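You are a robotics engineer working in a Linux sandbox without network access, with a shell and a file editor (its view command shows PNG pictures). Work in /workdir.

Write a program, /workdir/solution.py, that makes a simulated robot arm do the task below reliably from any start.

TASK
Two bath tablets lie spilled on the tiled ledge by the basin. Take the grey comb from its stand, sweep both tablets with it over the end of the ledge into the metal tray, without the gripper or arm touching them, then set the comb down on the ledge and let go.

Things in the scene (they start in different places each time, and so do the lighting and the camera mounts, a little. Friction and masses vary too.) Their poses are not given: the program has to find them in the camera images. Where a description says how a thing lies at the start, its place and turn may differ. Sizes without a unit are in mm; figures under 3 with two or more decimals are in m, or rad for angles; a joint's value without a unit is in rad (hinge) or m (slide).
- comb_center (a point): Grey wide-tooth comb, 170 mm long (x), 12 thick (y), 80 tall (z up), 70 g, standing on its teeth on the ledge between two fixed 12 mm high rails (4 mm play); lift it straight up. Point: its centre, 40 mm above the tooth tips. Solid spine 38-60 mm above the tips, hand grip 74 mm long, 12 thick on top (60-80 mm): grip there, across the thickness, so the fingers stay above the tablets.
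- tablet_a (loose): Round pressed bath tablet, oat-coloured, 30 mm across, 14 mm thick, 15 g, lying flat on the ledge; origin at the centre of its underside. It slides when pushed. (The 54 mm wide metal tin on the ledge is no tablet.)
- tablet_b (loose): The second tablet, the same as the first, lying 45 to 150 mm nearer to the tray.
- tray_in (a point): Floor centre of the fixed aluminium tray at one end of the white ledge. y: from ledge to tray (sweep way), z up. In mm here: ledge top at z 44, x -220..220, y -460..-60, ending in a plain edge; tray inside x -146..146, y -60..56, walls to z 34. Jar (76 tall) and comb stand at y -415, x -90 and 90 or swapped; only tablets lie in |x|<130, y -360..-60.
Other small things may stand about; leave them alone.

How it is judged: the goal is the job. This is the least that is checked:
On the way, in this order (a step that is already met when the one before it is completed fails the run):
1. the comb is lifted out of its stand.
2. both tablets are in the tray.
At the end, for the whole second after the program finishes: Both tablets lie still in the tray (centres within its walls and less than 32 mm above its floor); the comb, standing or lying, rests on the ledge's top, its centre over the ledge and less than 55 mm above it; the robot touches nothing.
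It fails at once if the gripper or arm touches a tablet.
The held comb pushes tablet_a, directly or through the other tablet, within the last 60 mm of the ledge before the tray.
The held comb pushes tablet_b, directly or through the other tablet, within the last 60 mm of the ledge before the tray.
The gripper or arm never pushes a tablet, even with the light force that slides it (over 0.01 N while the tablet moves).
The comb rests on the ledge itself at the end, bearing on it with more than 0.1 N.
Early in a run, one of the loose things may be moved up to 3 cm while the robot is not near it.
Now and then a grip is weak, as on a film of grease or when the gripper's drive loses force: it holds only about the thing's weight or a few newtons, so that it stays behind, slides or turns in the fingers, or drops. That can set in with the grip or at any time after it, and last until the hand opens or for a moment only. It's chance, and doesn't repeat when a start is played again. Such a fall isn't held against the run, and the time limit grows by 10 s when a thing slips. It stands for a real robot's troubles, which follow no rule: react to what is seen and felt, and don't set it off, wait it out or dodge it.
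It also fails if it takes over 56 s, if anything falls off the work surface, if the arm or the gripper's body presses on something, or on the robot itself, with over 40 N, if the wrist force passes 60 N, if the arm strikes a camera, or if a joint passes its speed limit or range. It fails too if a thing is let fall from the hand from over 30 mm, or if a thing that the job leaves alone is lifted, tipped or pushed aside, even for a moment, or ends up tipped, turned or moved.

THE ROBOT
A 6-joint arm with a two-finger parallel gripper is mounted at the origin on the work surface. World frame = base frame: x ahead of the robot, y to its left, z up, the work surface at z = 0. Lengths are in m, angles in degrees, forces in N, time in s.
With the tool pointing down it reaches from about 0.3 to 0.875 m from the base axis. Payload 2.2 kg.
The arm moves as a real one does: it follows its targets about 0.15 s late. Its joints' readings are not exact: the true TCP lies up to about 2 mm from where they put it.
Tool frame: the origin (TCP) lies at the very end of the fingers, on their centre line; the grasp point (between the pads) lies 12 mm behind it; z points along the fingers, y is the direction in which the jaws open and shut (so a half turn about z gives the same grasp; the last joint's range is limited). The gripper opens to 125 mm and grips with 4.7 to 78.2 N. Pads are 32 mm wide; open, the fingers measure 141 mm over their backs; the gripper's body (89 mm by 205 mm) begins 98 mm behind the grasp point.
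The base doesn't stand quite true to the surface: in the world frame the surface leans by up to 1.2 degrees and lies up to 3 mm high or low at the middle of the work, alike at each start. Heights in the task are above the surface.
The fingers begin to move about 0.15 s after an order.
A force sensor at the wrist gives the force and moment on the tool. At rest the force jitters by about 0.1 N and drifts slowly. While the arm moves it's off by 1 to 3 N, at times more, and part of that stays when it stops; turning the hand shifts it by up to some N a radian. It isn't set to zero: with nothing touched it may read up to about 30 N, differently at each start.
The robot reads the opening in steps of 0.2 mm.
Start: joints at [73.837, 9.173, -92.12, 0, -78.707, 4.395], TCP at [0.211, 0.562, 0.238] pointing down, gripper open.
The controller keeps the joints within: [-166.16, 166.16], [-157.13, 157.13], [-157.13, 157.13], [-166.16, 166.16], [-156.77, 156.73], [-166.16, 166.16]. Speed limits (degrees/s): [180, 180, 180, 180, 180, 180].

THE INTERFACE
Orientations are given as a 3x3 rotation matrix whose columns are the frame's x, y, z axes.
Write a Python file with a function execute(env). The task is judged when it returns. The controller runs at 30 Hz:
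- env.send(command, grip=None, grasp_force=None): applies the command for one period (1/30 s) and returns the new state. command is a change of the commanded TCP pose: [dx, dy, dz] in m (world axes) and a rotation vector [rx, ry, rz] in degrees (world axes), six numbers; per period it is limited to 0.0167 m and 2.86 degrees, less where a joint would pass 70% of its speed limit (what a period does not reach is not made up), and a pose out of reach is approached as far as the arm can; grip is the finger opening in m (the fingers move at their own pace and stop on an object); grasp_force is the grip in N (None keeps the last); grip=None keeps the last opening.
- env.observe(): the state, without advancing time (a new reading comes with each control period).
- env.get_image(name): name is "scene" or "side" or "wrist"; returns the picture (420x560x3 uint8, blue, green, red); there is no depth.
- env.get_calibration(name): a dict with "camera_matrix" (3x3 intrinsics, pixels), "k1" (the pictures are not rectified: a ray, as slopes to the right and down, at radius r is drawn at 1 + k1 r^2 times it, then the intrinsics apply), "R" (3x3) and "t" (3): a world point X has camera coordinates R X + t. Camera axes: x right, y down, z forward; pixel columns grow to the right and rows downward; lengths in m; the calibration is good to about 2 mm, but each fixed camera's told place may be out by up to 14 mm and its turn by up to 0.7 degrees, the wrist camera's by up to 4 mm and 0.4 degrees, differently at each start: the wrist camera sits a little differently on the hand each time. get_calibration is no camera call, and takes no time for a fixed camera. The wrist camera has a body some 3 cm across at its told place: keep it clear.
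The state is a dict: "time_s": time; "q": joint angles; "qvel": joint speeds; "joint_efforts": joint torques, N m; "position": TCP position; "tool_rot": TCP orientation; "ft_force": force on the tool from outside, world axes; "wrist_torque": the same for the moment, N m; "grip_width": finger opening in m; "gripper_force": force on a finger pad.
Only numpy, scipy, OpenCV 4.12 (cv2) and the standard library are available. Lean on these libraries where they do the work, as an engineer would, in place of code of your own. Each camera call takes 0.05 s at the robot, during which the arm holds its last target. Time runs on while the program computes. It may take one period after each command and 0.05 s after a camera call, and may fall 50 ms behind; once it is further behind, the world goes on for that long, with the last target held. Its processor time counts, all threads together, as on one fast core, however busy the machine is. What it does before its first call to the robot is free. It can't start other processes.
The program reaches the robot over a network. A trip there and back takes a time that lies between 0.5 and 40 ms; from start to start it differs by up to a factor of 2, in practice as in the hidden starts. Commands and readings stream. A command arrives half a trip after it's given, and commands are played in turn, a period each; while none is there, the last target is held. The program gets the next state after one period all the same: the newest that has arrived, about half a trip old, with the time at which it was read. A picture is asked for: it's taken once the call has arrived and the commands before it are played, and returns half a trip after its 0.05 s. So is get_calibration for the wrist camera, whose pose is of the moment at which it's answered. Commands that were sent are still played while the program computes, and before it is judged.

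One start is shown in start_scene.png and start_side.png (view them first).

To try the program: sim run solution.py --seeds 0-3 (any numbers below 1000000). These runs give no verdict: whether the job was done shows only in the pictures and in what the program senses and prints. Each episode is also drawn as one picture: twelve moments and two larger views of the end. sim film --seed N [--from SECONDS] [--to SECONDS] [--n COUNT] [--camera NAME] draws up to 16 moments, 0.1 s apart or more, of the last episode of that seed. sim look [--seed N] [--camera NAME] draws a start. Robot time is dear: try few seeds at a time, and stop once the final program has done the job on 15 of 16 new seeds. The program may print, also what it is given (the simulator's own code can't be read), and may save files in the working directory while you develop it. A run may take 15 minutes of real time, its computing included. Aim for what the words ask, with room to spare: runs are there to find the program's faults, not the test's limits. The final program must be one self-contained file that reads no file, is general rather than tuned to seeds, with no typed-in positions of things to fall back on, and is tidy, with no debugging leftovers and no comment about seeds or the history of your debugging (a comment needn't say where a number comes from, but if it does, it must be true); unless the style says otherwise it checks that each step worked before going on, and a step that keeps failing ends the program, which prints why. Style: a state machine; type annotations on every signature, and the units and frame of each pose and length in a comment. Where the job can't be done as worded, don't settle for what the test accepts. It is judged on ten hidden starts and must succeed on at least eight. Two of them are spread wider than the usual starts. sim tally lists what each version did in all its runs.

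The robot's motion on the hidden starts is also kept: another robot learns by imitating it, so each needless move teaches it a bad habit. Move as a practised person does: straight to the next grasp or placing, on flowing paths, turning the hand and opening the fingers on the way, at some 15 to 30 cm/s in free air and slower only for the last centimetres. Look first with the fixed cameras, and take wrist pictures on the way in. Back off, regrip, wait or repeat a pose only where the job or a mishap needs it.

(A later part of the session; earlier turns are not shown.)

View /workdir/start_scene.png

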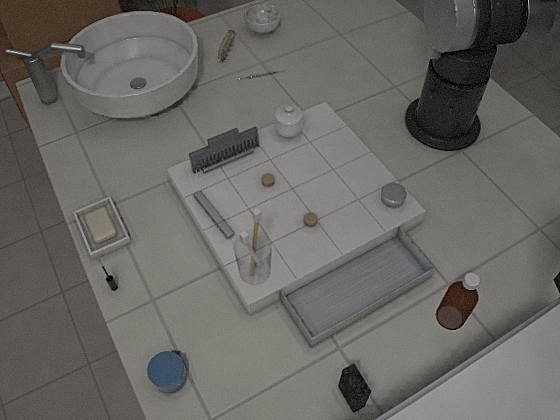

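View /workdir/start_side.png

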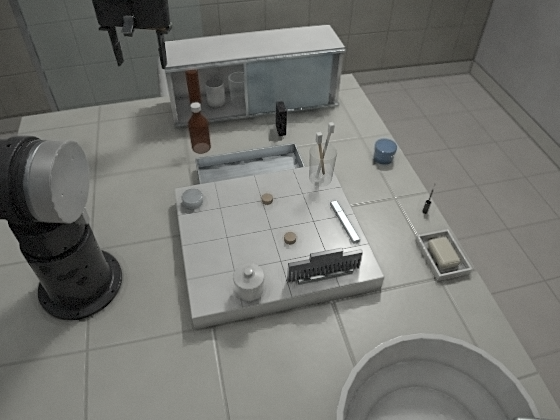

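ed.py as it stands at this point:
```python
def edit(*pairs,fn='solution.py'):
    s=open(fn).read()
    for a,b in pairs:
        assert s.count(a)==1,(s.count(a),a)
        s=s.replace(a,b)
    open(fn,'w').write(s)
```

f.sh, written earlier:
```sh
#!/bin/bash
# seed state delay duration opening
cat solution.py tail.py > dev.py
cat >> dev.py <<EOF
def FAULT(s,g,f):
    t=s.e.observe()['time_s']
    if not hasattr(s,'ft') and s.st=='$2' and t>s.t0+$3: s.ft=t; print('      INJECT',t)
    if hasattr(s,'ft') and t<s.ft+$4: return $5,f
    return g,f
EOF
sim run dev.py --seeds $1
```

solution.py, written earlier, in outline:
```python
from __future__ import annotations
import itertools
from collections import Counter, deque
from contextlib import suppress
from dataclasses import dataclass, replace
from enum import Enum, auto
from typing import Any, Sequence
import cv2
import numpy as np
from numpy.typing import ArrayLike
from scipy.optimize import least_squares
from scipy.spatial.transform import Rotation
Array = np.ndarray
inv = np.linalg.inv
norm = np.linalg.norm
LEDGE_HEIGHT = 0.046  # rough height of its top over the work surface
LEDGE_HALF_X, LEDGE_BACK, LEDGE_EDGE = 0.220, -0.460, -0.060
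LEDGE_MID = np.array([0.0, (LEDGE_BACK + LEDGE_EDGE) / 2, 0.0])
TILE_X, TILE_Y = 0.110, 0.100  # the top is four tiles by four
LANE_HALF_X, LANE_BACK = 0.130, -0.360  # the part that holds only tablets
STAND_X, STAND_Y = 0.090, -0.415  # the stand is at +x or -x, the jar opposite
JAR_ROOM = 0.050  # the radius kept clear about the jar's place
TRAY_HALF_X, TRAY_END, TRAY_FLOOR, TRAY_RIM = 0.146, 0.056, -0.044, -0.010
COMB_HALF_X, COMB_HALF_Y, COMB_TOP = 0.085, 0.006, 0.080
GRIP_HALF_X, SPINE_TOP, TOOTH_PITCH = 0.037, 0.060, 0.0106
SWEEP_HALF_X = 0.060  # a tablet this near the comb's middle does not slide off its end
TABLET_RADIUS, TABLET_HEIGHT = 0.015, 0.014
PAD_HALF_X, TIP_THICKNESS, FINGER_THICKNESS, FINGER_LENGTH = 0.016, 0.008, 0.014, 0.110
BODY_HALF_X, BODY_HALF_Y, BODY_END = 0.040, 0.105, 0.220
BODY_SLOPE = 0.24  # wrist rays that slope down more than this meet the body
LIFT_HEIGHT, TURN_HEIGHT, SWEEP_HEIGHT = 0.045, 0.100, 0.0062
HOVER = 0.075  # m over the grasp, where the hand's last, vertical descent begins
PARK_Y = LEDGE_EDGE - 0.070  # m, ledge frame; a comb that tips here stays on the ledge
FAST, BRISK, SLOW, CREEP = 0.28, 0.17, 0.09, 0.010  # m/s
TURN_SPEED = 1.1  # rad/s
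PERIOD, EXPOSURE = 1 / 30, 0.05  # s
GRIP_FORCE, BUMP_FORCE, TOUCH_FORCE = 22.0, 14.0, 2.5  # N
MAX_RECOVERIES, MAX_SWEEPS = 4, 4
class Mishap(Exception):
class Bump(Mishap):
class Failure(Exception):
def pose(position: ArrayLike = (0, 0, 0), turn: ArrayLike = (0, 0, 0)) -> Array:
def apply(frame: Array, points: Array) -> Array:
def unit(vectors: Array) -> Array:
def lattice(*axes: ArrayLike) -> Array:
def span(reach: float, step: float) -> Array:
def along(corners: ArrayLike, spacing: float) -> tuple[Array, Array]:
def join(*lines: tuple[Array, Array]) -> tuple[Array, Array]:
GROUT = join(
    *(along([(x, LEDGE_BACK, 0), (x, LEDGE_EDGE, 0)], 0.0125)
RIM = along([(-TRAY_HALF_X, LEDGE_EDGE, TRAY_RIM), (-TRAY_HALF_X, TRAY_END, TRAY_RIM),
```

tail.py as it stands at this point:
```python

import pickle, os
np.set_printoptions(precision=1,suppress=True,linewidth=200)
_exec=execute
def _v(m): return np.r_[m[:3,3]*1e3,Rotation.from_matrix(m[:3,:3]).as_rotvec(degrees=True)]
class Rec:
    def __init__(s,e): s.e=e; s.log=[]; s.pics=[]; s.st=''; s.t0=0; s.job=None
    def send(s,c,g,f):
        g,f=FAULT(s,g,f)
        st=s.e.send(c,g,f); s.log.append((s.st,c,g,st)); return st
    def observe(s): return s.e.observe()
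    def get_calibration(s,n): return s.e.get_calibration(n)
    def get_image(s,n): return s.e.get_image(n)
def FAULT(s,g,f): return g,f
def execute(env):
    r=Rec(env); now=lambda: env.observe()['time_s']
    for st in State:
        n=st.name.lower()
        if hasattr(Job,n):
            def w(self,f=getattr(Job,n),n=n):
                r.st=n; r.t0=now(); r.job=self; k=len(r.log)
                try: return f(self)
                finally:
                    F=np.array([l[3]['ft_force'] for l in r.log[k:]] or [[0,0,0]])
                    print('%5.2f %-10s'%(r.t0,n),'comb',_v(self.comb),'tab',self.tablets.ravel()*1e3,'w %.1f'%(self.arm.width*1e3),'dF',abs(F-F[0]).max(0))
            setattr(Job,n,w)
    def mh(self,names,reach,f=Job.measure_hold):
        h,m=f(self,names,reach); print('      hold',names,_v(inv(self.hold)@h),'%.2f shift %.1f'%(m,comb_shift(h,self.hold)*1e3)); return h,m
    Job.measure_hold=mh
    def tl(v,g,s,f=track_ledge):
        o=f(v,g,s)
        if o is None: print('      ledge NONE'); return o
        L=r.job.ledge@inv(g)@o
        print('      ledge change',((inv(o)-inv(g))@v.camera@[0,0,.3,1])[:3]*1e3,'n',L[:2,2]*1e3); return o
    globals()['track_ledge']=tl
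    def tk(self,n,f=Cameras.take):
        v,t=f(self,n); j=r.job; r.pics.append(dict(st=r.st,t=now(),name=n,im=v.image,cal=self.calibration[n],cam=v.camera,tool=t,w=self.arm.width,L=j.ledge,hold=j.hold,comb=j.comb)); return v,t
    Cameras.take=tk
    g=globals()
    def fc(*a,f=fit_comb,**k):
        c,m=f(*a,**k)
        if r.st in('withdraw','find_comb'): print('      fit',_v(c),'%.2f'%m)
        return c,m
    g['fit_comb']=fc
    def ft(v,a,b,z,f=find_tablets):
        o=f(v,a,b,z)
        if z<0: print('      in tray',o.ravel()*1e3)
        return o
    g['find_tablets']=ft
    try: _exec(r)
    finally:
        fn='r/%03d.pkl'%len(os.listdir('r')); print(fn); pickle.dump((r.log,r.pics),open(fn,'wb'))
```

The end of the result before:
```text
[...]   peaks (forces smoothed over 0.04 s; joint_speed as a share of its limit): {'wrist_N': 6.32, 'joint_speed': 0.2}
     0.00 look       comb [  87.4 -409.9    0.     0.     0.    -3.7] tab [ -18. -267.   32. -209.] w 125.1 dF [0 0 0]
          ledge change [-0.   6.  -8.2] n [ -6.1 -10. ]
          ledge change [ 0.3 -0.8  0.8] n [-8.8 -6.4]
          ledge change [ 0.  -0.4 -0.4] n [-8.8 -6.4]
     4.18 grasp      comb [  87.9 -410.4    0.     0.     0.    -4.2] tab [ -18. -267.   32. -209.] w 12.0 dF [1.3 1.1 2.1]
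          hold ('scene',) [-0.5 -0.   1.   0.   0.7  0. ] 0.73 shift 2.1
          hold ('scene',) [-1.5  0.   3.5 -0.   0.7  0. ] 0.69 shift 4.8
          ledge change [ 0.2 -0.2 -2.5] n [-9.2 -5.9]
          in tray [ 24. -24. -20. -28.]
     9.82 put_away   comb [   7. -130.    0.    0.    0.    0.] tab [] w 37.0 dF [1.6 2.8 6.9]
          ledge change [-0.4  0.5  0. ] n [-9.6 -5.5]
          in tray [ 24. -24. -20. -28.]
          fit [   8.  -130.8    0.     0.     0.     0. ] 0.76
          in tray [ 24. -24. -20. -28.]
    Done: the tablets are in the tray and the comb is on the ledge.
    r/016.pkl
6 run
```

```bash
cd /workdir; sed -n '30,85p;395,2000p' solution.py; awk 'length>100{print FILENAME": "FNR}' solution.py
```

```bash
cd /workdir; F='ledge change| (reach|look) |printed'; ./f.sh 3 carry 0.17 0.12 0.02 | grep -v -E "$F"
# first sweep deliberately too high, so that a second pass is needed
cat solution.py tail.py > dev.py; cat >> dev.py <<'E'
def FAULT(s,g,f):
    globals()['SWEEP_HEIGHT']=0.0062 if any(l[0]=='lift' and l[3]['time_s']>8 for l in s.log[::3]) else 0.02
    return g,f
E
sim run dev.py --seeds 7 | grep -v -E "$F"
```

```text
from scipy.spatial.transform import Rotation

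Array = np.ndarray
inv = np.linalg.inv
norm = np.linalg.norm
cv2.setNumThreads(1)

# The ledge and the tray (m, ledge frame).
LEDGE_HEIGHT = 0.046  # rough height of its top over the work surface
LEDGE_HALF_X, LEDGE_BACK, LEDGE_EDGE = 0.220, -0.460, -0.060
LEDGE_MID = np.array([0.0, (LEDGE_BACK + LEDGE_EDGE) / 2, 0.0])
TILE_X, TILE_Y = 0.110, 0.100  # the top is four tiles by four
LANE_HALF_X, LANE_BACK = 0.130, -0.360  # the part that holds only tablets
STAND_X, STAND_Y = 0.090, -0.415  # the stand is at +x or -x, the jar opposite
JAR_ROOM = 0.050  # the radius kept clear about the jar's place
TRAY_HALF_X, TRAY_END, TRAY_FLOOR, TRAY_RIM = 0.146, 0.056, -0.044, -0.010

# The comb (m, comb frame) and a tablet (m).
COMB_HALF_X, COMB_HALF_Y, COMB_TOP = 0.085, 0.006, 0.080
GRIP_HALF_X, SPINE_TOP, TOOTH_PITCH = 0.037, 0.060, 0.0106
SWEEP_HALF_X = 0.060  # a tablet this near the comb's middle does not slide off its end
TABLET_RADIUS, TABLET_HEIGHT = 0.015, 0.014

# The hand (m, tool frame).
PAD_HALF_X, TIP_THICKNESS, FINGER_THICKNESS, FINGER_LENGTH = 0.016, 0.008, 0.014, 0.110
BODY_HALF_X, BODY_HALF_Y, BODY_END = 0.040, 0.105, 0.220
BODY_SLOPE = 0.24  # wrist rays that slope down more than this meet the body

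# Motion. Heights are those of the comb's lowest corner (m, ledge frame).
LIFT_HEIGHT, TURN_HEIGHT, SWEEP_HEIGHT = 0.045, 0.100, 0.0062
HOVER = 0.075  # m over the grasp, where the hand's last, vertical descent begins
PARK_Y = LEDGE_EDGE - 0.070  # m, ledge frame; a comb that tips here stays on the ledge
FAST, BRISK, SLOW, CREEP = 0.28, 0.17, 0.09, 0.010  # m/s
TURN_SPEED = 1.1  # rad/s
PERIOD, EXPOSURE = 1 / 30, 0.05  # s
GRIP_FORCE, BUMP_FORCE, TOUCH_FORCE = 22.0, 14.0, 2.5  # N
MAX_RECOVERIES, MAX_SWEEPS = 4, 4


class Mishap(Exception):
    """Something went wrong that letting go and gripping anew can mend."""


class Bump(Mishap):
    """The hand, or the comb in it, ran into something."""


class Failure(Exception):
    """The job cannot go on."""


# ------------------------------------------------------------------ geometry

def pose(position: ArrayLike = (0, 0, 0), turn: ArrayLike = (0, 0, 0)) -> Array:
    """Pose, or stack of poses, from positions (m) and rotation vectors (rad)."""
    rotation = Rotation.from_rotvec(turn).as_matrix()
    """
    moves = lattice(*((0, -step, step) if step else 0 for step in steps))
    rough = np.concatenate([comb_match(views, part, gap)
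                            for part in np.array_split(guesses, len(guesses) // 500 + 1)])
    best, best_match = guesses[0], -1.0
    for comb in guesses[np.argsort(-rough)[:tries]]:
        scale = 1.0
        for _ in range(12):
            poses = comb @ pose(scale * moves[:, :3], scale * moves[:, 3:])
            match = comb_match(views, poses)
            comb = poses[match.argmax()]
            if match.argmax() == 0:
                scale /= 2
            if scale < 0.2:
                break
        if match.max() > best_match:
            best, best_match = comb, float(match.max())
    return best, best_match


def standing_poses(xs: ArrayLike, ys: ArrayLike, yaws: ArrayLike) -> Array:
    """Poses on the plane z = 0 for all the given places (m) and turns (rad)."""
    rows = lattice(xs, ys, 0, 0, 0, yaws)
    return pose(rows[:, :3], rows[:, 3:])


# Search steps for fit_comb (m and rad, comb frame).
STANDING_STEPS = (0.002, 0.0015, 0, 0, 0, 0.015)
HELD_STEPS = (0.002, 0, 0.002, 0, 0.025, 0)
LYING_STEPS = (0.003, 0, 0.003, 0, 0.04, 0)
FREE_STEPS = (0.002, 0.002, 0.002, 0.04, 0.02, 0.03)
# The least match that counts as the comb; the hand hides and shades a held one.
COMB_CERTAIN, COMB_SEEN, HELD_COMB_SEEN = 0.6, 0.5, 0.38


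def find_comb_in_stand(views: Sequence[View]) -> tuple[Array, float]:
    """The comb's pose (ledge frame) on either side of the ledge, and its match."""
    xs = np.r_[span(0.02, 0.005) - STAND_X, span(0.02, 0.005) + STAND_X]
    guesses = standing_poses(xs, STAND_Y + span(0.015, 0.003), span(0.36, 0.04))
    return fit_comb(views, guesses, STANDING_STEPS, tries=4)


def find_fallen_comb(views: Sequence[View], near: Array) -> tuple[Array, float]:
    """The comb's pose (ledge frame), standing or lying about a point (m), and its match."""
    xs, ys = near[0] + span(0.064, 0.008), near[1] + span(0.096, 0.008)
    flat = at_height(LYING @ pose(-COMB_CENTRE), 0.0)
    standing = fit_comb(views, standing_poses(xs, ys, span(0.5, 0.1)), STANDING_STEPS, 3, 6)
    lying, _ = fit_comb(views, standing_poses(xs, ys, span(np.pi, 0.14)) @ flat, LYING_STEPS, 4, 3)
    # It may be propped up by the stand or a tablet.
    rows = lattice(0, span(0.012, 0.004), span(0.008, 0.004), span(0.27, 0.09), 0, span(0.1, 0.1))
    guesses = lying @ pose(rows[:, :3] + COMB_CENTRE, rows[:, 3:]) @ pose(-COMB_CENTRE)
    guesses = guesses[apply(guesses, COMB_CORNERS)[..., 2].min(1) > -0.003]
    propped = fit_comb(views, guesses, FREE_STEPS)
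    return propped if propped[1] > standing[1] else standing


def find_tablets(views: Sequence[View], half_x: float, y_range: tuple[float, float],
                 floor: float) -> Array:
    """Centres (x, y) of up to two tablets on a level patch (all in m, ledge frame)."""
    cell, margin = 0.002, 0.02  # m
    xs = span(half_x + margin, cell)
    ys = np.arange(y_range[0] - margin, y_range[1] + margin, cell)
    core = cv2.getStructuringElement(cv2.MORPH_ELLIPSE, (9, 9))  # wider than a toothbrush
    votes = []
    for view in views:
        top = top_view(view, view.image, xs, ys, floor + TABLET_HEIGHT / 2).astype(np.float32)
        top = cv2.GaussianBlur(top, (0, 0), 1.0) + 5
        warmth = np.log(top[..., 2] / top[..., 0])
        warmth = cv2.GaussianBlur(cv2.morphologyEx(warmth, cv2.MORPH_OPEN, core), (0, 0), 3.0)
        votes.append(cv2.morphologyEx(warmth, cv2.MORPH_TOPHAT, np.ones((27, 27))))
    strongest = np.max(votes, 0)
    centres = []
    while len(centres) < 2 and strongest.max() > 0.06:
        column, row = cv2.minMaxLoc(strongest)[3]
        cv2.circle(strongest, (column, row), round(1.9 * TABLET_RADIUS / cell), 0, -1)
        if abs(xs[column]) < half_x and y_range[0] < ys[row] < y_range[1]:
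            centres.append((xs[column], ys[row]))
    return np.reshape(centres, (-1, 2))


def tablets_on_ledge(views: Sequence[View]) -> Array:
    """Centres (x, y in m, ledge frame) of the tablets on the ledge.

    From behind, a tablet in the tray can seem to lie on the edge, so at the
    edge only cameras on the tray's side are believed.
    """
    brink = LEDGE_EDGE - 0.02
    facing = [view for view in views if view.camera[1, 3] > LEDGE_EDGE] or views
    return np.vstack([find_tablets(views, LANE_HALF_X, (LANE_BACK - TABLET_RADIUS, brink), 0.0),
                      find_tablets(facing, LANE_HALF_X, (brink - 0.004, LEDGE_EDGE), 0.0)])


def tablets_in_tray(views: Sequence[View]) -> Array:
    """Centres (x, y in m, ledge frame) of the tablets in the tray."""
    return find_tablets(views, TRAY_HALF_X, (LEDGE_EDGE, TRAY_END), TRAY_FLOOR)


# --------------------------------------------------------------------- robot

def to_axes(tool: Array) -> Array:
    """A tool pose (world frame) as position (m) and yaw, pitch, roll from down (rad)."""
    return np.r_[tool[:3, 3], Rotation.from_matrix((tool @ DOWN)[:3, :3]).as_euler("ZYX")]


def from_axes(axes: Array) -> Array:
    return pose(axes[:3], Rotation.from_euler("ZYX", axes[3:]).as_rotvec()) @ DOWN


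class Arm:
    """Streams a smoothed path and watches the wrist force and the grip.

    An aim point runs along straight lines; the command is its moving average,
    so that moves given one after another flow into each other.
    """

    WINDOW = np.hanning(13)[1:-1] / np.hanning(13).sum()

    def __init__(self, env: Any) -> None:
        self.env = env
        self.state = env.observe()
        self.sent = self.tool  # the commanded tool pose (world frame)
        self.aims = deque([to_axes(self.sent)] * len(self.WINDOW), len(self.WINDOW))
        self.forces = deque([self.force], 20)
        self.opening: float | None = None  # the ordered opening (m)
        self.least_width = -np.inf  # m; an opening below this means a dropped comb
        self.least_grip = 0.0  # N; a pad force below this means a failing grip

    @property
    def tool(self) -> Array:
        """The measured tool pose (world frame)."""
        matrix = pose(self.state["position"])
        matrix[:3, :3] = self.state["tool_rot"]
        return matrix

    @property
    def force(self) -> Array:
        """The wrist force (N, world axes), not zeroed."""
        return np.asarray(self.state["ft_force"])

    @property
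    def width(self) -> float:
        """The measured opening (m)."""
        return float(self.state["grip_width"])

    def tick(self, aim: Array) -> None:
        """Run one control period toward an aim, given as by to_axes."""
        self.aims.append(aim)
        goal = from_axes(self.WINDOW @ np.array(self.aims))
        turn = Rotation.from_matrix(goal[:3, :3] @ self.sent[:3, :3].T).as_rotvec(degrees=True)
        self.state = self.env.send(np.r_[(goal - self.sent)[:3, 3], turn], self.opening, GRIP_FORCE)
        self.sent = goal
        self.forces.append(self.force)
        if norm(self.force - self.forces[0]) > BUMP_FORCE:
            self.stop_at(pose((0, 0, 0.004)) @ self.tool)
            raise Bump("the hand met resistance")
        if self.width < self.least_width or abs(self.state["gripper_force"]) < self.least_grip:
            self.stop_at(self.sent)
            raise Mishap("the grip gave way")

    def move(self, goal: Array, speed: float) -> None:
        """Lead the aim to a tool pose (world frame) at speed (m/s); the arm trails it."""
        start, end = self.aims[-1], to_axes(goal)
        duration = max(norm((end - start)[:3]) / speed, norm((end - start)[3:]) / TURN_SPEED)
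        for aim in np.linspace(start, end, max(round(duration / PERIOD), 1) + 1)[1:]:
            self.tick(aim)

    def coast(self, duration: float) -> None:
        """Keep the aim for a time (s) while the arm and the fingers catch up."""
        for _ in range(round(duration / PERIOD)):
            self.tick(self.aims[-1])

    def stop_at(self, tool: Array) -> None:
        """Drop the rest of the path and hold a tool pose (world frame) close by."""
        self.aims.extend([to_axes(tool)] * len(self.WINDOW))

    def calm(self, duration: float) -> None:
        """Stand for a time (s), with the grip unwatched, while contact forces die down."""
        self.least_width, self.least_grip = -np.inf, 0.0
        for _ in range(round(duration / PERIOD)):
            self.forces.clear()
            self.tick(self.aims[-1])

    def touch_down(self, depth: float) -> None:
        """Creep down by at most depth (m), until something bears on the hand."""
        free = np.median(np.array(self.forces)[-8:, 2])
        with suppress(Bump):
            for _ in range(round(depth / CREEP / PERIOD)):
                self.tick(self.aims[-1] - (0, 0, CREEP * PERIOD, 0, 0, 0))
                if self.force[2] - free > TOUCH_FORCE:
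                    break
        self.stop_at(pose((0, 0, (self.tool - self.sent)[2, 3])) @ self.sent)

    def await_fingers(self) -> None:
        """Wait until the moving fingers have stopped."""
        widths = deque([self.width], 3)
        for _ in range(round(1.0 / PERIOD)):
            self.tick(self.aims[-1])
            widths.append(self.width)
            if len(widths) == widths.maxlen and np.ptp(widths) < 0.0005:
                break

    def release(self, opening: float) -> None:
        """Open to a width (m), at first only a little, so that the pads steady the comb."""
        self.opening = self.width + 0.006
        self.calm(0.2)
        self.opening = opening
        self.coast(0.2)


class Cameras:
    """Takes pictures and keeps what is known of the cameras' true places."""

    FIXED = ("scene", "side")
    ALL = (*FIXED, "wrist")

    def __init__(self, env: Any, arm: Arm) -> None:
        self.env, self.arm = env, arm
        self.calibration = {name: env.get_calibration(name) for name in self.ALL}
        # Camera poses: the wrist's in the tool frame; the fixed ones' in the
        # world frame until Job.look has put them in the ledge frame.
        self.mount = {name: told_pose(told) for name, told in self.calibration.items()}
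        self.mount["wrist"] = inv(arm.tool) @ self.mount["wrist"]

    def take(self, name: str) -> tuple[View, Array]:
        """A view in the frame of its mount, and the tool's pose (world frame) just then."""
        arm = self.arm
        arm.state = self.env.observe()
        before, asked = to_axes(arm.tool), arm.state["time_s"]
        image = self.env.get_image(name)
        arm.state = self.env.observe()
        share = 1 - EXPOSURE / max(arm.state["time_s"] - asked, EXPOSURE)
        tool = from_axes(before + share * (to_axes(arm.tool) - before))
        return make_view(image, self.calibration[name], self.mount[name]), tool


# ------------------------------------------------------------- state machine

@dataclass(frozen=True)
class Grip:
    """A way to hold the comb."""

    tool: Array  # the tool's pose (comb frame)
    width: float  # of the comb between the pads (m)
    opening: float  # of the fingers on the way in (m)
    rest: Array  # the comb's attitude when set down (ledge frame)
    sweep: Array  # the comb's attitude when sweeping (ledge frame)
    trail: float  # how far (m) the sweeping comb's spine reaches back from its origin
    x_limit: float  # how far (m) from the lane's middle comb and hand still fit in it


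# A standing comb is held across its thickness. One that has fallen flat is held
# by the ends of its grip and pushes with its tooth tips, well ahead of the fingers.
UPRIGHT = Grip(tool=pose((0, 0, 0.056)) @ DOWN, width=2 * COMB_HALF_Y, opening=0.060,
               rest=np.eye(4), sweep=np.eye(4), trail=COMB_HALF_Y, x_limit=0.035)
FLAT = Grip(tool=pose((0, -0.003, 0.079)) @ inv(LYING) @ pose(turn=(0, 0, np.pi / 2)) @ DOWN,
            width=2 * GRIP_HALF_X, opening=0.094,
            rest=LYING, sweep=pose(turn=(1.3, 0, 0)), trail=SPINE_TOP, x_limit=0.015)


class State(Enum):
    LOOK = auto()
    REACH = auto()
    DESCEND = auto()
    GRASP = auto()
    LIFT = auto()
    CARRY = auto()
    SWEEP = auto()
    CHECK_LEDGE = auto()
    PUT_AWAY = auto()
    WITHDRAW = auto()
    LET_GO = auto()
    FIND_COMB = auto()
    DONE = auto()


class Job:
    """The state machine: each state is a method that returns the next state."""

    def __init__(self, env: Any) -> None:
        self.arm = Arm(env)
        self.cameras = Cameras(env, self.arm)
        self.ledge = np.eye(4)  # the ledge's pose (world frame)
        self.comb = np.eye(4)  # where the comb rests, or can be set down (ledge frame)
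        self.hold = np.eye(4)  # the held comb's pose (tool frame)
        self.grip = UPRIGHT
        self.tablets = np.empty((0, 2))  # those on the ledge (x, y in m, ledge frame)
< truncated lines 343-370 >
...h the ledge's pose is also corrected.

        With insist, the arm stops for a sharp picture if the first will not do.
        """
        for pause in (0.0, 0.5):
            self.arm.coast(pause)
            view, tool = self.cameras.take("wrist")
            view = view.without_hand(np.eye(4), self.arm.width).within(inv(tool) @ self.ledge)
            correction = track_ledge(view, np.eye(4), tilt_slack)
            if correction is not None:
                self.ledge = self.ledge @ correction
                return view.within(correction)
            if not insist:
                return view
        raise Mishap("the wrist camera does not show the ledge")

    def grasp_pose(self, above: float = 0.0) -> Array:
        """The tool's pose (world frame) for gripping the comb, raised by above (m)."""
        tool = self.comb @ self.grip.tool  # ledge frame
        reach = self.grip.opening / 2 + TIP_THICKNESS
        lowest = apply(tool, lattice((-PAD_HALF_X, PAD_HALF_X), (-reach, reach), 0))[:, 2].min()
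        tool = self.ledge @ pose((0, 0, above + max(0.004 - lowest, 0))) @ tool
        return tool if tool[0, 0] > 0 else tool @ HALF_TURN

    def finger_room(self) -> float:
        """The least gap (m), seen from above, between a tablet and the open fingers."""
        tablets = np.c_[self.tablets, np.zeros(len(self.tablets))]
        x, y, _ = abs(apply(inv(self.comb @ self.grip.tool), tablets)).T  # m, tool frame
        beyond = (x - PAD_HALF_X, y - self.grip.opening / 2 - TIP_THICKNESS)
        within = self.grip.width / 2 - y
        return float(np.hypot(np.maximum(beyond[0], 0),
                              np.maximum(np.maximum(beyond[1], within), 0)).min()) - TABLET_RADIUS

    def move_comb(self, comb: Array, height: float, speed: float) -> None:
        """Bring the held comb over a pose (ledge frame) at a height (m) and speed (m/s)."""
        self.arm.move(self.ledge @ at_height(comb, height) @ inv(self.hold), speed)

    def rise_to(self, height: float) -> None:
        """Raise the fingers straight up to a height (m, ledge frame)."""
        tool = inv(self.ledge) @ self.arm.sent
        tool[2, 3] = max(tool[2, 3], height)
        self.arm.move(self.ledge @ tool, BRISK)

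    def measure_hold(self, names: Sequence[str], reach: float) -> tuple[Array, float]:
        """The comb's pose (tool frame), sought within reach (m) of the hold, and its match."""
        views = []
        for name in names:
            view, tool = self.cameras.take(name)
            views.append(view if name == "wrist" else view.within(inv(self.ledge) @ tool))
        views = [view.without_hand(np.eye(4), self.arm.width) for view in views]
        rows = lattice(span(reach, 0.008), 0, span(reach, 0.004), 0, span(20 * reach, 0.08), 0)
        same = fit_comb(views, self.hold[None], HELD_STEPS)
        other = fit_comb(views, self.hold @ pose(rows[:, :3], rows[:, 3:]), HELD_STEPS)
        return other if other[1] > same[1] + 0.08 else same

    def check_hold(self) -> None:
        """Glance at the comb in the hand; only in doubt, stop for a proper look."""
        for names, pause in ((("scene",), 0.0), (Cameras.ALL, 0.3)):
            self.arm.coast(pause)
            hold, match = self.measure_hold(names, 0.016)
            if match > HELD_COMB_SEEN and comb_shift(hold, self.hold) < 0.010:
                return
        raise Mishap("the comb has shifted in the fingers")

    def sweep_start(self) -> tuple[float, float]:
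        """Where (x, y in m, ledge frame) the teeth come down: behind the tablets, off the jar."""
        xs, ys = self.tablets.T
        contact = ys.min() - TABLET_RADIUS - COMB_HALF_Y
        y = max(contact - 0.035, LANE_BACK - COMB_HALF_Y + self.grip.trail)
        y = min(y, contact - 0.008)
        rear_x = xs[ys.argmin()]
        x = np.clip((xs.min() + xs.max()) / 2, rear_x - SWEEP_HALF_X, rear_x + SWEEP_HALF_X)
        x = np.clip(x, -self.grip.x_limit, self.grip.x_limit)
        before_jar = max(y - self.grip.trail - STAND_Y, 0.0)
        if before_jar < JAR_ROOM:
            least = COMB_HALF_X - STAND_X + np.sqrt(JAR_ROOM ** 2 - before_jar ** 2)
            x = self.stand_side * max(self.stand_side * x, least)
        return float(x), float(y)

    def await_tablets(self, scene: View) -> None:
        """Return once the tablets in a scene view (ledge frame) of the tray have stopped."""
        for _ in range(30):
            before, self.in_tray = self.in_tray, tablets_in_tray([scene])
            moved = norm(self.in_tray[:, None] - before, axis=2).min(1, initial=np.inf)
            if np.all(moved < 0.003):
                return
            self.arm.coast(0.5)
            scene, _ = self.cameras.take("scene")
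        raise Failure("a tablet keeps rolling in the tray")

    # States

    def look(self) -> State:
        """Find the ledge, the comb and the tablets with the fixed cameras."""
        views = [self.cameras.take(name)[0] for name in Cameras.FIXED]
        ledges = np.array(find_ledge(views))
        self.comb_views = [view.within(ledge) for view, ledge in zip(views, ledges)]
        for name, view in zip(Cameras.FIXED, self.comb_views):
            self.cameras.mount[name] = view.camera
        self.ledge = pose((*ledges[:, :2, 3].mean(0), LEDGE_HEIGHT),
                          Rotation.from_matrix(ledges[:, :3, :3]).mean().as_rotvec())
        self.comb, match = find_comb_in_stand(self.comb_views)
        if match < COMB_SEEN:
            raise Failure("the comb is not to be seen in its stand")
        self.stand_side = float(np.sign(self.comb[0, 3]))
        self.tablets = tablets_on_ledge(self.comb_views)
        if len(self.tablets) == 0:
            raise Failure("no tablet is to be seen on the ledge")
        return State.REACH

    def reach(self) -> State:
        """Fly toward the comb, and correct the aim with a wrist picture on the way."""
        arm = self.arm
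        arm.opening = self.grip.opening
        hover = self.grasp_pose(HOVER)
        glide = np.r_[unit((arm.tool - hover)[:2, 3]), 0.35]  # back up the way in (world axes)
        midway = (to_axes(arm.tool) + to_axes(pose(0.14 * glide) @ hover)) / 2
        midway[:2] *= max(1.0, 0.40 / norm(midway[:2]))  # keep 0.4 m from the base axis
        arm.move(from_axes(midway), FAST)
        arm.move(pose(0.14 * glide) @ hover, FAST)
        arm.move(pose(0.07 * glide) @ hover, BRISK)
        view, tool = self.cameras.take("wrist")
        arm.move(pose(0.06 * glide) @ hover, BRISK)  # under way again before computing
        view = view.within(find_fingers(view, arm.width))
        self.cameras.mount["wrist"] = view.camera
        view = view.without_hand(np.eye(4), arm.width).within(inv(tool))
        ledge = track_ledge(view.halved(), self.ledge, 0.004)
        if ledge is not None:
            self.ledge = ledge
        return State.DESCEND

    def descend(self) -> State:
        """Come down over the grip, with a close wrist picture to centre on it."""
        self.arm.move(self.grasp_pose(HOVER), BRISK)
        self.arm.move(self.grasp_pose(0.034), 0.08)
        if self.grip is FLAT:  # the fingers go close to the ledge: measure its height at rest
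            self.arm.coast(0.5)
        view = self.wrist_view(0.004, insist=True)
        if self.grip is UPRIGHT:
            self.comb, match = fit_comb([*self.comb_views, view], self.comb[None], STANDING_STEPS)
            if match < COMB_SEEN:
                raise Mishap("the comb is not where it was seen")
        return State.GRASP

    def grasp(self) -> State:
        """Close on the grip, and see where the tablets lie by now."""
        arm = self.arm
        arm.move(self.grasp_pose(), 0.06 if self.grip is UPRIGHT else 0.03)
        arm.coast(0.2)
        arm.opening = 0.0
        arm.coast(0.15)
        tablets = tablets_on_ledge([*self.fixed_views(), self.wrist_view()])
        self.tablets = tablets if len(tablets) == 2 else np.vstack([tablets, self.tablets])
        arm.await_fingers()
        self.hold = inv(arm.tool) @ self.ledge @ self.comb
        if abs(arm.width - self.grip.width) > 0.004:
            raise Mishap("the fingers did not close on the comb's grip")
        arm.least_width, arm.least_grip = arm.width - 0.002, GRIP_FORCE / 3
        return State.LIFT

    def lift(self) -> State:
        """Lift the comb straight up, unless it already stands right behind the tablets."""
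        if len(self.tablets) == 0:
            raise Mishap("no tablet is to be seen on the ledge")
        x, y = self.comb[:2, 3]
        ahead = self.tablets - (x, y)
        if (self.grip is UPRIGHT and y > LANE_BACK and abs(x) < UPRIGHT.x_limit + 0.005
                and abs(self.comb[1, 0]) < 0.1
                and np.all((ahead[:, 1] > 0) & (abs(ahead[:, 0]) < SWEEP_HALF_X))):
            self.move_comb(self.comb, SWEEP_HEIGHT, SLOW)
            return State.SWEEP
        self.move_comb(self.comb, LIFT_HEIGHT, 0.11)
        self.arm.coast(0.1)
        self.check_hold()
        return State.CARRY

    def carry(self) -> State:
        """Bring the comb down behind the rearmost tablet, square to the sweep way."""
        x, y = self.sweep_start()
        lifted, self.comb = self.comb, pose((x, y, 0)) @ self.grip.rest
        if self.grip is FLAT:
            self.move_comb(lifted, TURN_HEIGHT, BRISK)
            self.move_comb(pose((x, y, 0)) @ FLAT.sweep, TURN_HEIGHT, BRISK)
        elif lifted[1, 3] < LANE_BACK:  # come forward of the jar before crossing over
            self.move_comb(pose((0.75 * lifted[0, 3], min(y, LANE_BACK), 0)), LIFT_HEIGHT, BRISK)
        start = pose((x, y, 0)) @ self.grip.sweep
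        self.move_comb(start, 0.028, BRISK)
        self.move_comb(start, SWEEP_HEIGHT, 0.07)
        self.arm.coast(0.1)
        self.check_hold()
        return State.SWEEP

    def sweep(self) -> State:
        """Push along the ledge until the comb's face is flush with its edge."""
        x = np.clip(self.comb[0, 3], -self.grip.x_limit, self.grip.x_limit)
        end = LEDGE_EDGE - COMB_HALF_Y
        self.sweeps += 1
        self.move_comb(pose((x, end - 0.06, 0)) @ self.grip.sweep, SWEEP_HEIGHT, 0.13)
        self.move_comb(pose((x, end, 0)) @ self.grip.sweep, SWEEP_HEIGHT, SLOW)
        self.arm.coast(0.35)
        return State.CHECK_LEDGE

    def check_ledge(self) -> State:
        """See that the ledge is clear; else go back for what is left."""
        self.tablets = tablets_on_ledge([*self.fixed_views(), self.wrist_view()])
        if len(self.tablets) == 0 or self.sweeps >= MAX_SWEEPS:
            return State.PUT_AWAY
        self.comb = inv(self.ledge) @ self.arm.tool @ self.hold
        return State.LIFT

    def put_away(self) -> State:
        """Draw the comb back from the edge, set it down and let go."""
        self.comb = pose((self.comb[0, 3], PARK_Y, 0)) @ self.grip.rest
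        self.move_comb(self.comb, SWEEP_HEIGHT, BRISK)
        self.move_comb(self.comb, 0.003, SLOW)
        self.arm.coast(0.2)
        self.arm.touch_down(0.010)
        self.arm.release(self.grip.opening)
        self.in_tray = tablets_in_tray([self.cameras.take("scene")[0]])
        return State.WITHDRAW

    def withdraw(self) -> State:
        """Take the hand off the comb and confirm the outcome."""
        self.rise_to(COMB_TOP + 0.045)
        self.arm.coast(0.4)
        views = [*self.fixed_views(), self.wrist_view()]
        if len(tablets_on_ledge(views)) > 0:
            if self.sweeps < MAX_SWEEPS:
                return State.FIND_COMB
            raise Failure(f"a tablet is still on the ledge after {self.sweeps} sweeps")
        if len(tablets_in_tray(views)) == 0:  # one is enough, since it may cover the other
            raise Failure("the tablets have left the ledge but are not to be seen in the tray")
        comb, match = fit_comb(views, at_height(self.comb, 0.0)[None], STANDING_STEPS)
        if match < COMB_SEEN:
            comb, match = find_fallen_comb(views, apply(self.comb, COMB_CENTRE))
        if match < COMB_SEEN or apply(comb, COMB_CENTRE)[1] > LEDGE_EDGE:
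            raise Failure("the comb is not to be seen on the ledge")
        self.await_tablets(views[0])
        return State.DONE

    def let_go(self) -> State:
        """After a mishap: set the comb down if it is still in the fingers, and open them."""
        arm = self.arm
        arm.calm(0.3)
        if arm.opening == 0.0 and arm.width > self.grip.width - 0.004:
            arm.least_width = arm.width - 0.002
            hold, match = self.measure_hold(Cameras.ALL, 0.024)
            if match > HELD_COMB_SEEN:
                self.hold = hold
            held = inv(self.ledge) @ arm.tool @ self.hold  # the comb's pose (ledge frame)
            height = max(apply(held, COMB_CORNERS)[:, 2].min(), 0.003)
            if not isinstance(self.mishap, Bump):
                x, y = held[:2, 3]
                if y > LANE_BACK and self.stumbled not in (State.LIFT, State.CARRY):
                    self.comb = pose((x, min(y - 0.005, PARK_Y), 0)) @ self.grip.rest
                self.move_comb(self.comb, height, SLOW)
                height = min(height, 0.010)
                self.move_comb(self.comb, height, 0.05)
                arm.coast(0.2)
            arm.touch_down(height + 0.008)
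        arm.release(self.grip.opening)
        return State.FIND_COMB

    def find_comb(self) -> State:
        """Find the loose comb: first under the fingers, then anywhere round about."""
        views = [self.wrist_view(insist=True), *self.fixed_views()]
        x, y, _, yaw = to_axes(inv(self.ledge) @ self.arm.tool)[:4]
        under = standing_poses(x + span(0.02, 0.005), y + span(0.015, 0.003), yaw + span(0.12, 0.04))
        self.comb, match = fit_comb(views, under, STANDING_STEPS)
        following = State.GRASP
        if match < COMB_CERTAIN or self.stumbled in (State.DESCEND, State.GRASP):
            self.rise_to(0.16)
            self.arm.coast(0.5)
            views = [self.wrist_view(insist=True), *self.fixed_views()]
            self.comb, match = find_fallen_comb(views, np.array([x, y]))
            following = State.DESCEND
        if match < COMB_SEEN:
            raise Failure("the comb is lost: it is not to be seen on the ledge")
        self.comb_views, self.tablets = views, tablets_on_ledge(views)
        if len(self.tablets) == 0:
            return State.WITHDRAW
        self.grip = UPRIGHT if self.comb[2, 2] > 0.7 else FLAT
        if self.grip is FLAT and self.finger_room() < 0.003:
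            raise Failure("the comb has fallen where the fingers would touch a tablet")
        self.arm.opening = self.grip.opening
        return following


def execute(env: Any) -> None:
    try:
        Job(env).run()
    except Failure as failure:
        print(f"Stopped: {failure}.")
    else:
        print("Done: the tablets are in the tray and the comb is on the ledge.")
solution.py: 975
```

```text
seed 3: ran (24.96 s, 1.52 s of it while the program computed)
  peaks (forces smoothed over 0.04 s; joint_speed as a share of its limit): {'wrist_N': 4.9, 'joint_speed': 0.39}
     3.85 descend    comb [  91.2 -418.8    0.     0.     0.    -4.8] tab [  12. -271.   38. -195.] w 60.1 dF [3.2 1.8 1.8]
     4.78 grasp      comb [  91.2 -418.8    0.     0.     0.    -4.8] tab [  12. -273.   38. -195.] w 12.0 dF [0.9 1.4 1.8]
          hold ('scene',) [ 0.5 -0.  -1.5 -0.   1.1  0. ] 0.68 shift 3.5
     5.98 lift       comb [  91.2 -418.8    0.     0.     0.    -4.8] tab [  12. -273.   38. -195.] w 12.0 dF [1.6 1.2 3.3]
          INJECT 6.7417
     6.54 carry      comb [  25. -329.    0.    0.    0.    0.] tab [  12. -273.   38. -195.] w 12.2 dF [2.1 1.8 2. ]
    CARRY: the grip gave way
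     6.91 let_go     comb [  25. -329.    0.    0.    0.    0.] tab [  12. -273.   38. -195.] w 11.4 dF [0.7 1.8 0.7]
          fit [  71.  -402.6    0.     0.     0.    -8.4] 0.41
          fit [ 100.2 -361.5    0.     0.     0.   -14.6] 0.46
          fit [ 100.2 -365.2    6.    21.2  116.   116. ] 0.57
          fit [  98.4 -367.2   13.4   15.7  114.9  111.7] 0.66
     7.61 find_comb  comb [  98.4 -367.2   13.4   15.7  114.9  111.7] tab [  38. -195.   12. -271.] w 60.1 dF [1.2 1.3 2.1]
     9.71 descend    comb [  98.4 -367.2   13.4   15.7  114.9  111.7] tab [  38. -195.   12. -271.] w 94.0 dF [1.5 2.7 1.7]
    11.91 grasp      comb [  98.4 -367.2   13.4   15.7  114.9  111.7] tab [  38. -195.   12. -271.] w 73.7 dF [0.8 1.  0.7]
          hold ('scene',) [-0.5  0.  -1.   0.   0.4 -0. ] 0.50 shift 1.6
    13.61 lift       comb [  98.4 -367.2   13.4   15.7  114.9  111.7] tab [  38. -195.   12. -271.] w 73.7 dF [2.1 1.1 2.5]
          hold ('scene',) [-3.   0.   1.   0.   0.4 -0. ] 0.62 shift 3.4
    14.20 carry      comb [  15. -306.    0.   90.    0.    0.] tab [  38. -195.   12. -271.] w 73.7 dF [2.4 2.9 2.5]
    17.97 sweep      comb [  15. -306.    0.   90.    0.    0.] tab [  38. -195.   12. -271.] w 73.7 dF [2.1 1.4 1.4]
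    20.37 check_ledge comb [  15. -306.    0.   90.    0.    0.] tab [] w 73.7 dF [0 0 0]
          in tray [ 12. -18.  40. -16.]
    20.53 put_away   comb [  15. -130.    0.   90.    0.    0.] tab [] w 91.0 dF [1.6 2.2 6. ]
          in tray [ 12. -18.  40. -16.]
          fit [  16.  -130.     3.4   90.     0.2   -0.2] 0.71
          in tray [ 12. -18.  40. -16.]
    22.29 withdraw   comb [  15. -130.    0.   90.    0.    0.] tab [] w 94.0 dF [1.4 1.3 1.6]
    Done: the tablets are in the tray and the comb is on the ledge.
    r/018.pkl
seed 3 drawn, picture: /workdir/pics/film_44_3.png
1 run
seed 7: ran (19.62 s, 0.62 s of it while the program computed)
  peaks (forces smoothed over 0.04 s; joint_speed as a share of its limit): {'wrist_N': 3.42, 'joint_speed': 0.19}
     3.26 descend    comb [  92.6 -415.4    0.     0.     0.     4.7] tab [ -28. -181.   22. -277.] w 60.1 dF [3.  2.7 2.3]
     4.24 grasp      comb [  92.6 -415.4    0.     0.     0.     4.7] tab [ -28. -181.   22. -277.] w 12.0 dF [1.6 0.8 1.9]
          hold ('scene',) [-0.6  0.   0.  -0.   1.4 -0. ] 0.59 shift 2.3
     5.44 lift       comb [  92.6 -415.4    0.     0.     0.     4.7] tab [ -28. -181.   22. -277.] w 12.0 dF [1.7 1.  3.1]
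          hold ('scene',) [-1.9  0.   4.  -0.   1.8 -0. ] 0.55 shift 7.0
     5.99 carry      comb [  -3. -333.    0.    0.    0.    0.] tab [ -28. -181.   22. -277.] w 12.0 dF [1.7 1.6 1.8]
     7.08 sweep      comb [  -3. -333.    0.    0.    0.    0.] tab [ -28. -181.   22. -277.] w 12.0 dF [3.2 2.  1.7]
     9.68 check_ledge comb [ -2.8 -67.3  18.7  -0.2  -0.    0. ] tab [ -28. -181.   22. -277.] w 12.0 dF [0 0 0]
          hold ('scene',) [-0.   0.  -3.  -0.   0.7 -0. ] 0.48 shift 4.1
     9.84 lift       comb [ -2.8 -67.3  18.7  -0.2  -0.    0. ] tab [ -28. -181.   22. -277.] w 12.0 dF [0.4 0.4 1.6]
          hold ('scene',) [ 3.7  0.  -6.  -0.  -4.3 -0. ] 0.62 shift 13.0
          hold ('scene', 'side', 'wrist') [ 1.5  0.  -2.5 -0.  -1.4 -0. ] 0.62 shift 4.9
    10.23 carry      comb [  -3. -333.    0.    0.    0.    0.] tab [ -28. -181.   22. -277.] w 12.0 dF [2.2 1.5 2.2]
    12.72 sweep      comb [  -3. -333.    0.    0.    0.    0.] tab [ -28. -181.   22. -277.] w 12.0 dF [1.4 1.7 1.7]
    15.32 check_ledge comb [  -3. -333.    0.    0.    0.    0.] tab [] w 12.0 dF [0 0 0]
          in tray [ 24. -20. -26. -22.]
    15.47 put_away   comb [  -3. -130.    0.    0.    0.    0.] tab [] w 37.0 dF [2.1 2.1 6.1]
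          in tray [-26. -22.  24. -20.]
          fit [  -2.  -131.1    0.     0.     0.     0.2] 0.71
          in tray [-26. -22.  24. -20.]
    17.27 withdraw   comb [  -3. -130.    0.    0.    0.    0.] tab [] w 60.1 dF [1.2 1.  2.9]
    Done: the tablets are in the tray and the comb is on the ledge.
    r/019.pkl
seed 7 drawn, picture: /workdir/pics/film_45_7.png
1 run
```

```bash
cd /workdir; python3 - <<'E'
from ed import edit
s=open('solution.py').read()
cut=lambda a,b:s[s.index(a):s.index(b,s.index(a))]
edit(
(cut("# Motion. Heights","TURN_SPEED = "),'''# Heights of the comb's lowest corner (m, ledge frame).
LIFT_HEIGHT = 0.045  # well clear of the stand
TURN_HEIGHT = 0.100  # clear of the jar
CROSS_HEIGHT = 0.028  # clear of the tablets
SWEEP_HEIGHT = 0.0062  # about halfway up a tablet
LANDING_HEIGHT = 0.003  # from here the comb creeps down onto the ledge

# Heights of the hand over its grasp (m, ledge z).
HOVER = 0.075  # the vertical descent begins
CLOSE_LOOK = 0.034  # the last wrist picture is taken

# Heights of the fingers' end (m, ledge frame).
LOWEST_FINGERS, CLEAR_OF_COMB, SURVEY_HEIGHT = 0.004, 0.125, 0.160

# Distances along the sweep way (m, ledge y).
RUN_UP, LEAST_RUN_UP = 0.035, 0.008  # from the comb to the first tablet
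PARK_Y = LEDGE_EDGE - 0.070  # a comb that tips over here stays on the ledge

FAST, BRISK, PUSH, SLOW, GENTLE, CREEP = 0.28, 0.17, 0.125, 0.085, 0.06, 0.01  # m/s
'''),
(cut("        beyond = (x","    def move_comb"),'''        gap_x = np.maximum(x - PAD_HALF_X, 0)
        gap_y = y - np.clip(y, self.grip.width / 2, self.grip.opening / 2 + TIP_THICKNESS)
        return float(np.hypot(gap_x, gap_y).min()) - TABLET_RADIUS

'''),
("between a tablet and the open fingers","between a tablet and the fingers' travel"),
("max(0.004 - lowest, 0)","max(LOWEST_FINGERS - lowest, 0)"),
("contact - 0.035","contact - RUN_UP"),("contact - 0.008","contact - LEAST_RUN_UP"),
("self.grasp_pose(0.034), 0.08)","self.grasp_pose(CLOSE_LOOK), SLOW)"),
("0.06 if self.grip is UPRIGHT else 0.03","GENTLE if self.grip is UPRIGHT else GENTLE / 2"),
("""        tablets = tablets_on_ledge([*self.fixed_views(), self.wrist_view()])
        self.tablets = tablets if""","""        views = [*self.fixed_views(), self.wrist_view()]
        self.comb, _ = fit_comb(views, self.comb @ LENGTHWISE_SHIFTS, LENGTHWISE_STEPS)
        tablets = tablets_on_ledge(views)
        self.tablets = tablets if"""),
("Close on the grip, and see where the tablets lie by now.","Close on the grip, and meanwhile see where comb and tablets are by now."),
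("LYING_STEPS = (","LENGTHWISE_STEPS = (0.002, 0, 0, 0, 0, 0)\nLYING_STEPS = ("),
("# The least match that","LENGTHWISE_SHIFTS = standing_poses(span(0.032, 0.004), 0, 0)  # poses (comb frame)\n# The least match that"),
("LIFT_HEIGHT, 0.11)","LIFT_HEIGHT, PUSH)"),("start, 0.028,","start, CROSS_HEIGHT,"),("SWEEP_HEIGHT, 0.07)","SWEEP_HEIGHT, GENTLE)"),
("""        end = LEDGE_EDGE - COMB_HALF_Y
""","""        end = LEDGE_EDGE - COMB_HALF_Y  # m, ledge y; the last 0.06 m go slower
"""),("SWEEP_HEIGHT, 0.13)","SWEEP_HEIGHT, PUSH)"),
("self.comb, 0.003, SLOW","self.comb, LANDING_HEIGHT, SLOW"),("self.arm.touch_down(0.010)","self.arm.touch_down(LANDING_HEIGHT)"),
("arm.touch_down(height + 0.008)","arm.touch_down(height)"),
('''depth: float) -> None:
        """Creep down by at most depth (m), until something bears on the hand."""
''','''gap: float) -> None:
        """Creep down until something bears on the hand, at most 0.008 past a gap (m)."""
'''),("round(depth / CREEP","round((gap + 0.008) / CREEP"),
("rise_to(COMB_TOP + 0.045)","rise_to(CLEAR_OF_COMB)"),("rise_to(0.16)","rise_to(SURVEY_HEIGHT)"),
("[:, 2].min(), 0.003)","[:, 2].min(), LANDING_HEIGHT)"),
("height = min(height, 0.010)","height = min(height, HOLD_TOLERANCE)"),("self.comb, height, 0.05)","self.comb, height, GENTLE)"),
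("self.hold) < 0.010","self.hold) < HOLD_TOLERANCE"),
("measure_hold(names, 0.016)","measure_hold(names, reach=0.016)"),("measure_hold(Cameras.ALL, 0.024)","measure_hold(Cameras.ALL, reach=0.024)"),
("TABLET_RADIUS, TABLET_HEIGHT =","HOLD_TOLERANCE = 0.010  # how far out a corner of the held comb may be measured\nTABLET_RADIUS, TABLET_HEIGHT ="),
("y + span(0.015, 0.003), yaw + span(0.12, 0.04))","y + span(0.015, 0.003),\n                               yaw + span(0.12, 0.04))  # m and rad, ledge frame"),
("        hover = self.grasp_pose(HOVER)\n","        hover = self.grasp_pose(HOVER)  # world frame; the waypoints lie some m before it\n".replace("; the waypoints lie some m before it","")),
("        glide = np.r_[unit((arm.tool - hover)[:2, 3]), 0.35]  # back up the way in (world axes)\n","        # The step (m, world axes) back up the glide path for each metre before the hover.\n        glide = np.r_[unit((arm.tool - hover)[:2, 3]), 0.35]\n"),
("        x, y = self.comb[:2, 3]\n","        x, y = self.comb[:2, 3]  # m, ledge frame\n"),
("pose((x, y, 0)) @ self.grip.rest\n","pose((x, y, 0)) @ self.grip.rest  # ledge frame\n"),
("        start = pose((x, y, 0)) @ self.grip.sweep\n","        start = pose((x, y, 0)) @ self.grip.sweep  # ledge frame\n"),
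)
E
python3 - <<'E'
from solution import *
import pickle
for k in range(12,20):
    log,pics=pickle.load(open('r/%03d.pkl'%k,'rb'));P=[p for p in pics if p['st']=='grasp']
    for i in range(0,len(P),3):
        vs=[]
        for p in P[i:i+3]:
            v=make_view(p['im'],p['cal'],p['cam']); T=inv(p['L'])@p['tool']
            vs.append((v.within(inv(T)) if p['name']=='wrist' else v).without_hand(T,p['w']))
        print(k,[round(float((inv(p['comb'])@fit_comb(vs,p['comb']@pose((d,0,0))@LENGTHWISE_SHIFTS,LENGTHWISE_STEPS)[0])[0,3]*1e3),1) for d in(-.03,0,.03)])
E
python3 -m pyflakes solution.py; awk 'length>100{print FNR}' solution.py
# slide in the fingers without a drop: lose the grip for a moment early in the lift, unseen by the pad-force watch
cat solution.py tail.py | sed 's#GRIP_FORCE / 3#0.0#' > dev.py; cat >> dev.py <<'E'
def FAULT(s,g,f):
    t=s.e.observe()['time_s']
    if not hasattr(s,'ft') and s.st=='lift' and t>s.t0+.05: s.ft=t; print('      INJECT',t)
    if hasattr(s,'ft') and t<s.ft+.2: return .0125,f
    return g,f
E
sim run dev.py --seeds 8 | grep -v -E 'ledge change| (reach|look) |printed'
```

```text
12 [0.0, 0.0, 0.0]
13 [0.0, 0.0, 0.0]
14 [0.0, 0.0, 0.0]
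15 [0.5, 0.5, 0.5]
16 [-0.5, -0.5, -0.5]
17 [0.5, 0.5, 0.5]
18 [0.5, 0.5, 0.5]
18 [-0.5, -0.5, -0.5]
19 [0.5, 0.5, 0.5]
seed 8: ran (18.99 s, 0.73 s of it while the program computed)
  peaks (forces smoothed over 0.04 s; joint_speed as a share of its limit): {'wrist_N': 3.94, 'joint_speed': 0.25}
     3.41 descend    comb [ -85.5 -416.5    0.     0.     0.    -1.5] tab [   8. -275.  -28. -191.] w 60.1 dF [3.1 4.  1.4]
     4.27 grasp      comb [ -86.5 -416.5    0.     0.     0.    -1.5] tab [   8. -275.  -26. -191.] w 12.0 dF [1.3 1.2 2.1]
          INJECT 5.575
          hold ('scene',) [  2.6   0.  -16.1  -0.   -0.    0. ] 0.86 shift 16.3
          hold ('scene', 'side', 'wrist') [  1.3   0.  -14.5   0.   -0.4   0. ] 0.60 shift 15.1
     5.51 lift       comb [ -86.5 -416.5    0.     0.     0.    -1.5] tab [   8. -275.  -26. -191.] w 11.8 dF [1.3 0.9 1.9]
    LIFT: the comb has shifted in the fingers
          hold ('scene', 'side', 'wrist') [  2.3   0.  -12.    0.   -1.1   0. ] 0.60 shift 13.8
     6.50 let_go     comb [ -86.5 -416.5    0.     0.     0.    -1.5] tab [   8. -275.  -26. -191.] w 22.3 dF [1.  0.9 3.9]
          fit [ -84.5 -418.6    0.     0.     0.    -2. ] 0.68
     9.22 find_comb  comb [ -84.5 -418.6    0.     0.     0.    -2. ] tab [   8. -275.  -28. -193.] w 56.9 dF [0 0 0]
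     9.40 grasp      comb [ -86.  -418.6    0.     0.     0.    -2. ] tab [   8. -275.  -26. -191.] w 12.0 dF [0.9 0.5 2.2]
          hold ('scene',) [ 1.  -0.  -1.  -0.   0.4 -0. ] 0.83 shift 2.1
    10.28 lift       comb [ -86.  -418.6    0.     0.     0.    -2. ] tab [   8. -275.  -26. -191.] w 12.0 dF [1.1 1.1 2.7]
          hold ('scene',) [ 1.   0.   1.5 -0.   0.4 -0. ] 0.81 shift 2.4
    10.80 carry      comb [  -9. -331.    0.    0.    0.    0.] tab [   8. -275.  -26. -191.] w 12.0 dF [2.2 1.5 2. ]
    12.06 sweep      comb [  -9. -331.    0.    0.    0.    0.] tab [   8. -275.  -26. -191.] w 12.0 dF [2.5 2.2 1.8]
    14.72 check_ledge comb [  -9. -331.    0.    0.    0.    0.] tab [] w 12.0 dF [0 0 0]
          in tray [  4. -20. -24. -22.]
    14.90 put_away   comb [  -9. -130.    0.    0.    0.    0.] tab [] w 37.0 dF [1.6 2.3 5.5]
          in tray [-26. -22.   6. -18.]
          fit [  -9.  -130.8    0.     0.     0.     0. ] 0.68
          in tray [  4. -20. -24. -22.]
    16.63 withdraw   comb [  -9. -130.    0.    0.    0.    0.] tab [] w 60.1 dF [1.  1.3 2. ]
    Done: the tablets are in the tray and the comb is on the ledge.
    r/020.pkl
seed 8 drawn, picture: /workdir/pics/film_46_8.png
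1 run
```

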